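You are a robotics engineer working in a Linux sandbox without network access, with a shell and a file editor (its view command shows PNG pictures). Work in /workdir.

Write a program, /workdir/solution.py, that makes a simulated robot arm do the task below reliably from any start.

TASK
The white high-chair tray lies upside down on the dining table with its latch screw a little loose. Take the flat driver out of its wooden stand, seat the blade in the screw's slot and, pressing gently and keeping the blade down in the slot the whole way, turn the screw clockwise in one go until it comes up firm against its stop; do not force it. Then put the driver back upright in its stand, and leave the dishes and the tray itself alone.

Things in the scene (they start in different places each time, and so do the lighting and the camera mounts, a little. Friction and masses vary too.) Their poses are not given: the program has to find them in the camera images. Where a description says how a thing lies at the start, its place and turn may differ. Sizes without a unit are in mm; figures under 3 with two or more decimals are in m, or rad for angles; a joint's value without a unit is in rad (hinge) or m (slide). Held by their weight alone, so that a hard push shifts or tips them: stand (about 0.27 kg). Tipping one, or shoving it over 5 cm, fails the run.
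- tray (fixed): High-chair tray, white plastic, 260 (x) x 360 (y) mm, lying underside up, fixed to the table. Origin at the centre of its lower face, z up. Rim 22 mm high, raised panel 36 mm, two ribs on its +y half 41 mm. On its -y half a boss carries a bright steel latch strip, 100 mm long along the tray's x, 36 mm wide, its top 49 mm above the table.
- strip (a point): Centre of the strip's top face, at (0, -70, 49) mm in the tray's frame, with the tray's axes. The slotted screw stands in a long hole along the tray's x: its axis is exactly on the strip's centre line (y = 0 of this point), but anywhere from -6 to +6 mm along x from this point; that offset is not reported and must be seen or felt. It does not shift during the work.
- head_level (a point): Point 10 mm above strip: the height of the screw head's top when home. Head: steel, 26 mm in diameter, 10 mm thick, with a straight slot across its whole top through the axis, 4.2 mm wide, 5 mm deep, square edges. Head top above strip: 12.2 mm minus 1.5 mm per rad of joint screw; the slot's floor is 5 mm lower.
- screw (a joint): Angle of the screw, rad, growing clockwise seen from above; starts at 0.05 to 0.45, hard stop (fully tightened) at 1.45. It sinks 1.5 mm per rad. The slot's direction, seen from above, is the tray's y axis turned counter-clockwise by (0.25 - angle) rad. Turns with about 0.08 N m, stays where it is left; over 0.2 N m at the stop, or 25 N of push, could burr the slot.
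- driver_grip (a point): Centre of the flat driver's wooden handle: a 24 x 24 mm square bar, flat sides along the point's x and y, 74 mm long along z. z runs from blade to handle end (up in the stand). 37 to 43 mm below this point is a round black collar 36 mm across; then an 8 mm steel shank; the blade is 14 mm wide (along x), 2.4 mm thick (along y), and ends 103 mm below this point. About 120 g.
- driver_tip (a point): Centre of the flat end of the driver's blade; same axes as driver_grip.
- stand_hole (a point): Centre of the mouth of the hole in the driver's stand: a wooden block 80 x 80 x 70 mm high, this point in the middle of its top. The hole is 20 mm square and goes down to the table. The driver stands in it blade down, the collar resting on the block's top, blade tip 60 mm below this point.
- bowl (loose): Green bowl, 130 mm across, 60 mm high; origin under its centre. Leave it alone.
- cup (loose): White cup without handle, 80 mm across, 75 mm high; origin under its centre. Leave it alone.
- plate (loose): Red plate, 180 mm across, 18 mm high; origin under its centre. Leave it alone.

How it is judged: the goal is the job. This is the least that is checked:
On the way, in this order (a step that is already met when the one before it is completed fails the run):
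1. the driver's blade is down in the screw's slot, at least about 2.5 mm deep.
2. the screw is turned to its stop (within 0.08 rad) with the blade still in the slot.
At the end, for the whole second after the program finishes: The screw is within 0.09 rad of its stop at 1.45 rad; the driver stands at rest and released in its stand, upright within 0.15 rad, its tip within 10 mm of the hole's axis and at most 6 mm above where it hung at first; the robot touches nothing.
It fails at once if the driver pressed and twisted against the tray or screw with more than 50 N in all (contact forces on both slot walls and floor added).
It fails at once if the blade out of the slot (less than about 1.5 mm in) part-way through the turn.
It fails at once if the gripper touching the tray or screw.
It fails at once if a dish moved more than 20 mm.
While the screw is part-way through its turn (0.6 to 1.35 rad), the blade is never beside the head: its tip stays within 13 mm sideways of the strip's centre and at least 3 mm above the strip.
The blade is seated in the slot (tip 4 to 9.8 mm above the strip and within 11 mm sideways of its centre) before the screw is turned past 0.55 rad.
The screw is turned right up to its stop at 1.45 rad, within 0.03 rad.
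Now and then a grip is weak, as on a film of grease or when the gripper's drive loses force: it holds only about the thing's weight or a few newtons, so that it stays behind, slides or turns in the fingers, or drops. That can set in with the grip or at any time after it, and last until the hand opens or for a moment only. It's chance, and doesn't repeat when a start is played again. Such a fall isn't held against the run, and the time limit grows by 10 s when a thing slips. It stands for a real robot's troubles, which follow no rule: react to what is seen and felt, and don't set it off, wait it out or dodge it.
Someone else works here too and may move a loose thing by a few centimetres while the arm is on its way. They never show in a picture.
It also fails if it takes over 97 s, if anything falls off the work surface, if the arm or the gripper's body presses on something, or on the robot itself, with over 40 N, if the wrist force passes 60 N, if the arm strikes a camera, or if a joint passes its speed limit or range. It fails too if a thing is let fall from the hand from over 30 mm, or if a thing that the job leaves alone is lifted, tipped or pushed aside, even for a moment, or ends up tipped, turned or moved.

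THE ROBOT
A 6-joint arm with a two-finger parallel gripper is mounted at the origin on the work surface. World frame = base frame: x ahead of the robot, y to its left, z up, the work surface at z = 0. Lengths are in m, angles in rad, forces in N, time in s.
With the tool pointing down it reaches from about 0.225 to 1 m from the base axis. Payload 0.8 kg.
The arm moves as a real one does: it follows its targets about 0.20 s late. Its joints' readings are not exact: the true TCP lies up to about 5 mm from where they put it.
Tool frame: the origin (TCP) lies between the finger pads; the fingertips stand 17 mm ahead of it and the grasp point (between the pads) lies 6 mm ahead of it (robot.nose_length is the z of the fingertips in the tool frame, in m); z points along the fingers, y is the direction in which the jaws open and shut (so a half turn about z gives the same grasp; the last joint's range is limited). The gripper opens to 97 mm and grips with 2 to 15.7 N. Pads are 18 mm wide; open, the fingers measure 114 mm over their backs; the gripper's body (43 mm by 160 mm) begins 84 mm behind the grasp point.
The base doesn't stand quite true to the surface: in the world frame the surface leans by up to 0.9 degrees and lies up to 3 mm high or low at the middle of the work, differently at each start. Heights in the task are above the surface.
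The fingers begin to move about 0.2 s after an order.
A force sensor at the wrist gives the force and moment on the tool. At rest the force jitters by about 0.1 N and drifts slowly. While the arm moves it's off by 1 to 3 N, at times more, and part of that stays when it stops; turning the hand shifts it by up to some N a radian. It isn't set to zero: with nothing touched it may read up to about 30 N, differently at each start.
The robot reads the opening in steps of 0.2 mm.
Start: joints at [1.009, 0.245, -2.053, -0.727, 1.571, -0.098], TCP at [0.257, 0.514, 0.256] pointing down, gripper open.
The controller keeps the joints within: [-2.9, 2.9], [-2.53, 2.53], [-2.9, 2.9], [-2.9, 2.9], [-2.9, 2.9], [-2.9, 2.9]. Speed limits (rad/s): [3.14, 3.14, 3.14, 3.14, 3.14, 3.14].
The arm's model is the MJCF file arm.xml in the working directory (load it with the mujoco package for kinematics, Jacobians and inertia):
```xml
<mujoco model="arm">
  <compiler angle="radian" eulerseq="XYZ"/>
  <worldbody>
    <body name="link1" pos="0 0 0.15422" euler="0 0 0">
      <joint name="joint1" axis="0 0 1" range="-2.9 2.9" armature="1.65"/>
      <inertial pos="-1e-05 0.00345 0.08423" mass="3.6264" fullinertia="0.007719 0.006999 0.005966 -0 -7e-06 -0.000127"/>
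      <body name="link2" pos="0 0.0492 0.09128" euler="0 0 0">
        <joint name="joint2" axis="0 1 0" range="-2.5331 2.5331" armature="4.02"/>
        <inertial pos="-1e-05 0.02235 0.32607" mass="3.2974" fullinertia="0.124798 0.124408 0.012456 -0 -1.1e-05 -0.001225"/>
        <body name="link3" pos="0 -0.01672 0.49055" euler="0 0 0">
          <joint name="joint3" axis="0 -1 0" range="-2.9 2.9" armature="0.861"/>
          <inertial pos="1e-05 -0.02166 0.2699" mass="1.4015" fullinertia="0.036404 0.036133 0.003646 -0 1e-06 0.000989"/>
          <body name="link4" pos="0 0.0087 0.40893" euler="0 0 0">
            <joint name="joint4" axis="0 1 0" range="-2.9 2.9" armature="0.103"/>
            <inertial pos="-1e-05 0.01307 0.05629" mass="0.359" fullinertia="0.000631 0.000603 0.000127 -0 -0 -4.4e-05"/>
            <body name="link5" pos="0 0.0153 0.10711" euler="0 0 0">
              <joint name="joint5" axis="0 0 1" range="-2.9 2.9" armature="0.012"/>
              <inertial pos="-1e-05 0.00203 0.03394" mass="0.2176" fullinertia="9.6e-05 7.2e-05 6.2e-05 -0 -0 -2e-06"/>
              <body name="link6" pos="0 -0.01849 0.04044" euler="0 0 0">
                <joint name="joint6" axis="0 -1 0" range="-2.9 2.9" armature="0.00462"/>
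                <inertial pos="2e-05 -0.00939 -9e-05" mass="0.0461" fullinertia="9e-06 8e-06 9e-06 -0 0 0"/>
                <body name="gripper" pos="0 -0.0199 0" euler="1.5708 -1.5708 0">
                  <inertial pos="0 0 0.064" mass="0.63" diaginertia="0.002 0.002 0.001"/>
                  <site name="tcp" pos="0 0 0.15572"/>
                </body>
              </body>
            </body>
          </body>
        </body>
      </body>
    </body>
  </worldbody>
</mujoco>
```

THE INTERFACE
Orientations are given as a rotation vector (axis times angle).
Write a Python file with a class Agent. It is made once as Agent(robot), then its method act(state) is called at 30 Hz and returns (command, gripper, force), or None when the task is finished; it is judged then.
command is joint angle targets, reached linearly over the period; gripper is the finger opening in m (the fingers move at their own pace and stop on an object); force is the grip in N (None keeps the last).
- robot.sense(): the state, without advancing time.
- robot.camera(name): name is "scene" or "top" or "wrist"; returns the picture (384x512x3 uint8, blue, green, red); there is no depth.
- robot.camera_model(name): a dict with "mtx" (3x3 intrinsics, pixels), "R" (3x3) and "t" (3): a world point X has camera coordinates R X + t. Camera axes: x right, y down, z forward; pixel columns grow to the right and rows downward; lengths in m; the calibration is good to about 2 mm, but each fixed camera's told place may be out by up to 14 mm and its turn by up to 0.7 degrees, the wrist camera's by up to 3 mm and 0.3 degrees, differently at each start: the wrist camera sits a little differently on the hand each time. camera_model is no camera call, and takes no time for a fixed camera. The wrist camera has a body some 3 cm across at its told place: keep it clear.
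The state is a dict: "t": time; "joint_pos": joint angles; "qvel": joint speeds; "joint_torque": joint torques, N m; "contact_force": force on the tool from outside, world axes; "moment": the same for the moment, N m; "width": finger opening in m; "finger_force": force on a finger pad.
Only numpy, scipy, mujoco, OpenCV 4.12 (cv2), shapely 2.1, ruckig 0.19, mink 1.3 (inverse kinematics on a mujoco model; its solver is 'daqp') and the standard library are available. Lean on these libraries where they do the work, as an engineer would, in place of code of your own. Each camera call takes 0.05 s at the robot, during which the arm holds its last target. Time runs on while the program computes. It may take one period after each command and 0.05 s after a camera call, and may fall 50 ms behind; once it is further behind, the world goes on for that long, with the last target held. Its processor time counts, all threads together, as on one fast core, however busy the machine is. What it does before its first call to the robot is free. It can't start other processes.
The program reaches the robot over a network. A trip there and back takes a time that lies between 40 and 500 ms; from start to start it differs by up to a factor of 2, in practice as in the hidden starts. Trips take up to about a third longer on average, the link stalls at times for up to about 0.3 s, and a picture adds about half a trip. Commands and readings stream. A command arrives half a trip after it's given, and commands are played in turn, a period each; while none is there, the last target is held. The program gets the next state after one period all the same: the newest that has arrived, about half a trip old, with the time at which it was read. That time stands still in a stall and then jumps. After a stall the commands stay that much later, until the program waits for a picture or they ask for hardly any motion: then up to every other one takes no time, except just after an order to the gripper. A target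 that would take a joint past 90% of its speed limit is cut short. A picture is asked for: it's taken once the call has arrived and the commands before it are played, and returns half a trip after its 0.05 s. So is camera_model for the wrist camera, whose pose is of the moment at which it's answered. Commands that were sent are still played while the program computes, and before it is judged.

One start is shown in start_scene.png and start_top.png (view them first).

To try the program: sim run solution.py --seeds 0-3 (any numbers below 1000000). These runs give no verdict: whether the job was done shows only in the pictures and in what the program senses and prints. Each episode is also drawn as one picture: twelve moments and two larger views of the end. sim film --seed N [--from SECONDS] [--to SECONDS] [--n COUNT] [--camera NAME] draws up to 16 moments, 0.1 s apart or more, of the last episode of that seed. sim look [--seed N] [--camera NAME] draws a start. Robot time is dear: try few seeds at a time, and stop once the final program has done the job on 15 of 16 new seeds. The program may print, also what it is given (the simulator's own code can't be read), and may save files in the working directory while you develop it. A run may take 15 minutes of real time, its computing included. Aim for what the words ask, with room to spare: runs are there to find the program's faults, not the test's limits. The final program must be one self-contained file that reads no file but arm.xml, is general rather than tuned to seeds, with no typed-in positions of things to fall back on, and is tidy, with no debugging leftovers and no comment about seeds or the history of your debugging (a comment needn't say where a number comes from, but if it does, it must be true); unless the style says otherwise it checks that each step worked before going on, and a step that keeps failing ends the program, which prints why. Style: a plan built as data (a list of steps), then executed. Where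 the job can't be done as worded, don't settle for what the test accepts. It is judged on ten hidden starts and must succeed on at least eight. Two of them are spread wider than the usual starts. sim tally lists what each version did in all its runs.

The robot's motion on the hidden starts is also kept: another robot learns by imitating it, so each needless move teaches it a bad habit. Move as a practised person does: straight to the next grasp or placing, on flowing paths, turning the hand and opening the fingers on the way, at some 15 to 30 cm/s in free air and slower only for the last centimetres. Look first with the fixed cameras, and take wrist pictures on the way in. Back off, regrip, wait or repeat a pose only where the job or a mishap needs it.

```bash
cd /workdir; ls -la; cat arm.xml | head -5; sim --help; nproc; python -V
```

View /workdir/start_scene.png

View /workdir/start_top.png

```text
total 520
drwxr-xr-x  3 agent agent   4096 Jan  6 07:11 .
drwxr-xr-x 23 root  root    4096 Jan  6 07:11 ..
-rw-r--r--  1 agent agent   2066 Jan  1  1970 arm.xml
drwxr-xr-x  2 agent agent   4096 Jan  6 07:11 pics
-rw-r--r--  1 agent agent 262683 Jan  1  1970 start_scene.png
-rw-r--r--  1 agent agent 249818 Jan  1  1970 start_top.png
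<mujoco model="arm">
  <compiler angle="radian" eulerseq="XYZ"/>
  <worldbody>
    <body name="link1" pos="0 0 0.15422" euler="0 0 0">
      <joint name="joint1" axis="0 0 1" range="-2.9 2.9" armature="1.65"/>
usage: sim [-h] {run,look,film,tally} ...

positional arguments:
  {run,look,film,tally}

options:
  -h, --help            show this help message and exit
4
Python 3.13.15
```

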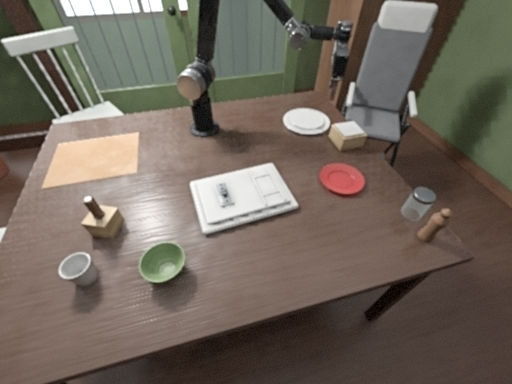

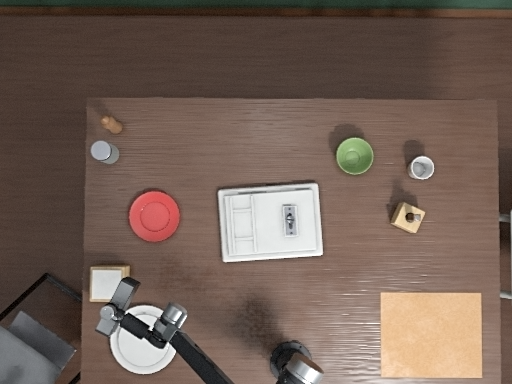

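```bash
cd /workdir; for c in run look film tally; do sim $c --help; done; ls pics; sim tally; pip list 2>/dev/null
```

```text
usage: sim run [-h] [--seeds SEEDS] [--film] program

positional arguments:
  program

options:
  -h, --help     show this help message and exit
  --seeds SEEDS
  --film
usage: sim look [-h] [--seed SEED] [--camera CAMERA]

options:
  -h, --help       show this help message and exit
  --seed SEED
  --camera CAMERA
usage: sim film [-h] [--seed SEED] [--from START] [--to STOP] [--n N]
                [--camera CAMERA]

options:
  -h, --help       show this help message and exit
  --seed SEED
  --from START
  --to STOP
  --n N
  --camera CAMERA
usage: sim tally [-h] [program]

positional arguments:
  program

options:
  -h, --help  show this help message and exit
no runs yet
```

```bash
cd /workdir; for s in 0 1 2 3 4 5; do sim look --seed $s --camera top; done; sim look --seed 0 --camera wrist; sim look --seed 0 --camera scene; ls pics; python -c "import matplotlib" ; python -c "import cv2,ruckig,mink,scipy,mujoco;print(mujoco.__version__, scipy.__version__)"
```

```text
picture: /workdir/pics/look_1.png
picture: /workdir/pics/look_2.png
picture: /workdir/pics/look_3.png
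picture: /workdir/pics/look_4.png
picture: /workdir/pics/look_5.png
picture: /workdir/pics/look_6.png
picture: /workdir/pics/look_7.png
picture: /workdir/pics/look_8.png
look_1.png
look_2.png
look_3.png
look_4.png
look_5.png
look_6.png
look_7.png
look_8.png
3.10.0 1.16.1
Traceback (most recent call last):
  File "<string>", line 1, in <module>
    import matplotlib
ModuleNotFoundError: No module named 'matplotlib'
```

```bash
cd /workdir; python -c "
import cv2,numpy as np
I=[cv2.imread(f'pics/look_{i}.png') for i in range(1,9)]
print([i.shape for i in I])
cv2.imwrite('m.png',np.vstack([np.hstack(I[i:i+3]) for i in (0,3)]))
cv2.imwrite('m2.png',np.hstack(I[6:8]))"
```

View /workdir/m.png

View /workdir/m2.png

```text
[(384, 512, 3), (384, 512, 3), (384, 512, 3), (384, 512, 3), (384, 512, 3), (384, 512, 3), (384, 512, 3), (384, 512, 3)]
```

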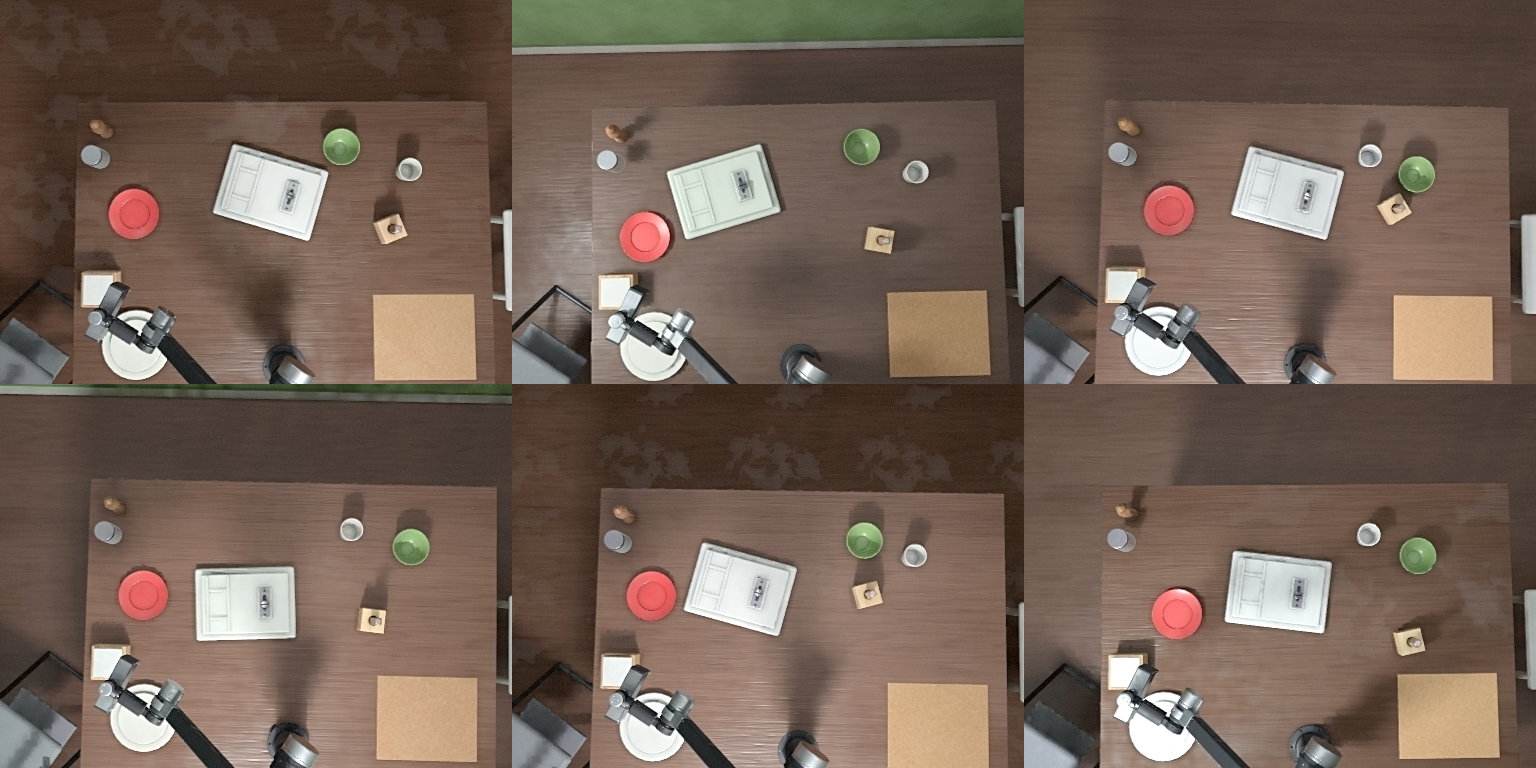

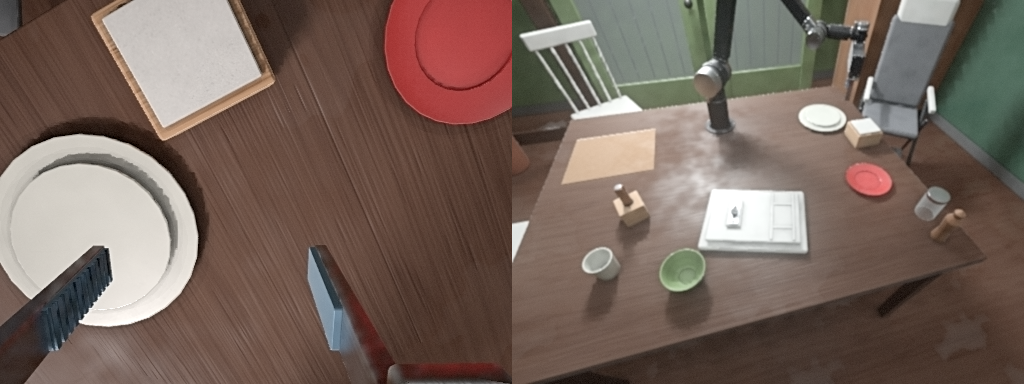

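```bash
cd /workdir; mkdir -p data dev; cat > dev/probe0.py <<'E'
import numpy as np, pickle, time, os
class Agent:
    def __init__(s, robot):
        s.r=robot; s.n=0
        print([a for a in dir(robot) if not a.startswith('_')], robot.nose_length)
    def act(s, st):
        s.n+=1
        if s.n==1:
            print(st); d={'st':st}
            for c in ('top','scene','wrist'):
                d[c]=s.r.camera(c); print(c,s.r.sense()['t']); d[c+'_m']=s.r.camera_model(c); print(s.r.sense()['t'],d[c+'_m'])
            k=len([f for f in os.listdir('/workdir/data') if f.startswith('p0')])
            pickle.dump(d,open(f'/workdir/data/p0_{k}_{os.getpid()}.pkl','wb'))
        print(round(st['t'],3),end=' ')
        if s.n>8: return None
        return st['joint_pos'],0.097,None
E
sim run dev/probe0.py --seeds 0-1; ls data
```

```text
seed 0: ran (2.73 s)
  peaks (forces smoothed over 0.04 s; joint_speed as a share of its limit): {'wrist_N': 0.02, 'joint_speed': 0.0}
  printed:
    ['Unreachable', 'camera', 'camera_model', 'nose_length', 'sense'] 0.017
    {'t': 0.0, 'joint_pos': array([ 1.00858649,  0.24578975, -2.05320746, -0.72614914,  1.57080544,
           -0.09844276]), 'qvel': array([ 1.78452145e-03, -1.06725348e-03, -3.59144640e-03, -1.35766950e-03,
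           -3.11206715e-03, -2.20092459e-05]), 'joint_torque': array([-2.88074686e-02, -1.36789275e+01,  7.99341555e+00, -1.51312003e+00,
           -7.73297457e-03,  7.83586361e-03]), 'contact_force': array([  8.95819981,  17.58289667, -29.47464967]), 'moment': array([ 0.40290056, -0.51045664, -0.18128526]), 'finger_force': 0.0, 'width': 0.0966}
    top 0.225
    0.225 {'mtx': array([[507.11074553,   0.        , 259.28309327],
           [  0.        , 507.11074553, 195.3719358 ],
           [  0.        ,   0.        ,   1.        ]]), 'R': array([[-0.01304943, -0.99988231, -0.00806653],
           [-0.99839437,  0.01347388, -0.05501937],
           [ 0.05512158,  0.0073356 , -0.9984527 ]]), 't': array([0.09464025, 0.60885317, 1.80459579])}
    scene 0.525
    0.525 {'mtx': array([[254.79260575,   0.        , 256.23263995],
           [  0.        , 254.79260575, 198.17988979],
           [  0.        ,   0.        ,   1.        ]]), 'R': array([[ 0.25528858,  0.96672583,  0.01639858],
           [ 0.73858675, -0.18404127, -0.64855102],
           [-0.623953  ,  0.17767944, -0.76099452]]), 't': array([-0.24747353, -0.35393571,  1.30799991])}
    wrist 0.8083
    0.9917 {'mtx': array([[338.63811077,   0.        , 251.34517872],
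           [  0.        , 338.63811077, 197.57281381],
           [  0.        ,   0.        ,   1.        ]]), 'R': array([[ 8.94043052e-01, -4.47980880e-01, -3.89818152e-04],
           [-4.30587054e-01, -8.59569368e-01,  2.75200454e-01],
           [-1.23619618e-01, -2.45873204e-01, -9.61386789e-01]]), 't': array([-0.02102093,  0.51454131,  0.55426067])}
    0.0 1.025 1.058 1.092 1.117 1.15 1.2 1.208 1.267 
seed 1: ran (2.58 s)
  peaks (forces smoothed over 0.04 s; joint_speed as a share of its limit): {'wrist_N': 0.01, 'joint_speed': 0.0}
  printed:
    ['Unreachable', 'camera', 'camera_model', 'nose_length', 'sense'] 0.017
    {'t': 0.0, 'joint_pos': array([ 1.00861422,  0.24579915, -2.05320429, -0.72616819,  1.57081532,
           -0.09839013]), 'qvel': array([-0.00052681,  0.00071495, -0.00349988,  0.00098717,  0.00359241,
            0.00309077]), 'joint_torque': array([-1.45177845e-01, -1.82377034e+01,  1.01626642e+01, -1.51712680e+00,
            1.06387314e-02,  1.81969340e-02]), 'contact_force': array([  2.7192902 , -16.50187976,  -7.59341093]), 'moment': array([-0.16762253,  0.07838069, -0.21964242]), 'finger_force': 0.0, 'width': 0.0966}
    top 0.175
    0.175 {'mtx': array([[507.11074553,   0.        , 259.28309327],
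           [  0.        , 507.11074553, 195.3719358 ],
           [  0.        ,   0.        ,   1.        ]]), 'R': array([[-0.01999873, -0.99977074, -0.00764919],
           [-0.99854999,  0.0203556 , -0.0498354 ],
           [ 0.04997968,  0.00664145, -0.99872815]]), 't': array([0.12784597, 0.59405252, 1.82108634])}
    scene 0.4417
    0.4417 {'mtx': array([[254.79260575,   0.        , 256.23263995],
           [  0.        , 254.79260575, 198.17988979],
           [  0.        ,   0.        ,   1.        ]]), 'R': array([[ 0.29746112,  0.95471315,  0.00629983],
           [ 0.70392395, -0.21485513, -0.67699952],
           [-0.64498679,  0.20581564, -0.73595649]]), 't': array([-0.28111007, -0.34411005,  1.28660798])}
    wrist 0.6917
    0.8417 {'mtx': array([[338.63811077,   0.        , 251.34517872],
           [  0.        , 338.63811077, 197.57281381],
           [  0.        ,   0.        ,   1.        ]]), 'R': array([[ 8.94046745e-01, -4.47973509e-01, -3.90460036e-04],
           [-4.30584619e-01, -8.59582564e-01,  2.75163045e-01],
           [-1.23601388e-01, -2.45840499e-01, -9.61397496e-01]]), 't': array([-0.02102415,  0.51456543,  0.55426257])}
    0.0 0.892 0.925 0.958 0.992 1.025 1.058 1.092 1.117 
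seed 0 drawn, picture: /workdir/pics/film_2_0.png
seed 1 drawn, picture: /workdir/pics/film_2_1.png
2 run
p0_0_1324.pkl
p0_1_1325.pkl
```

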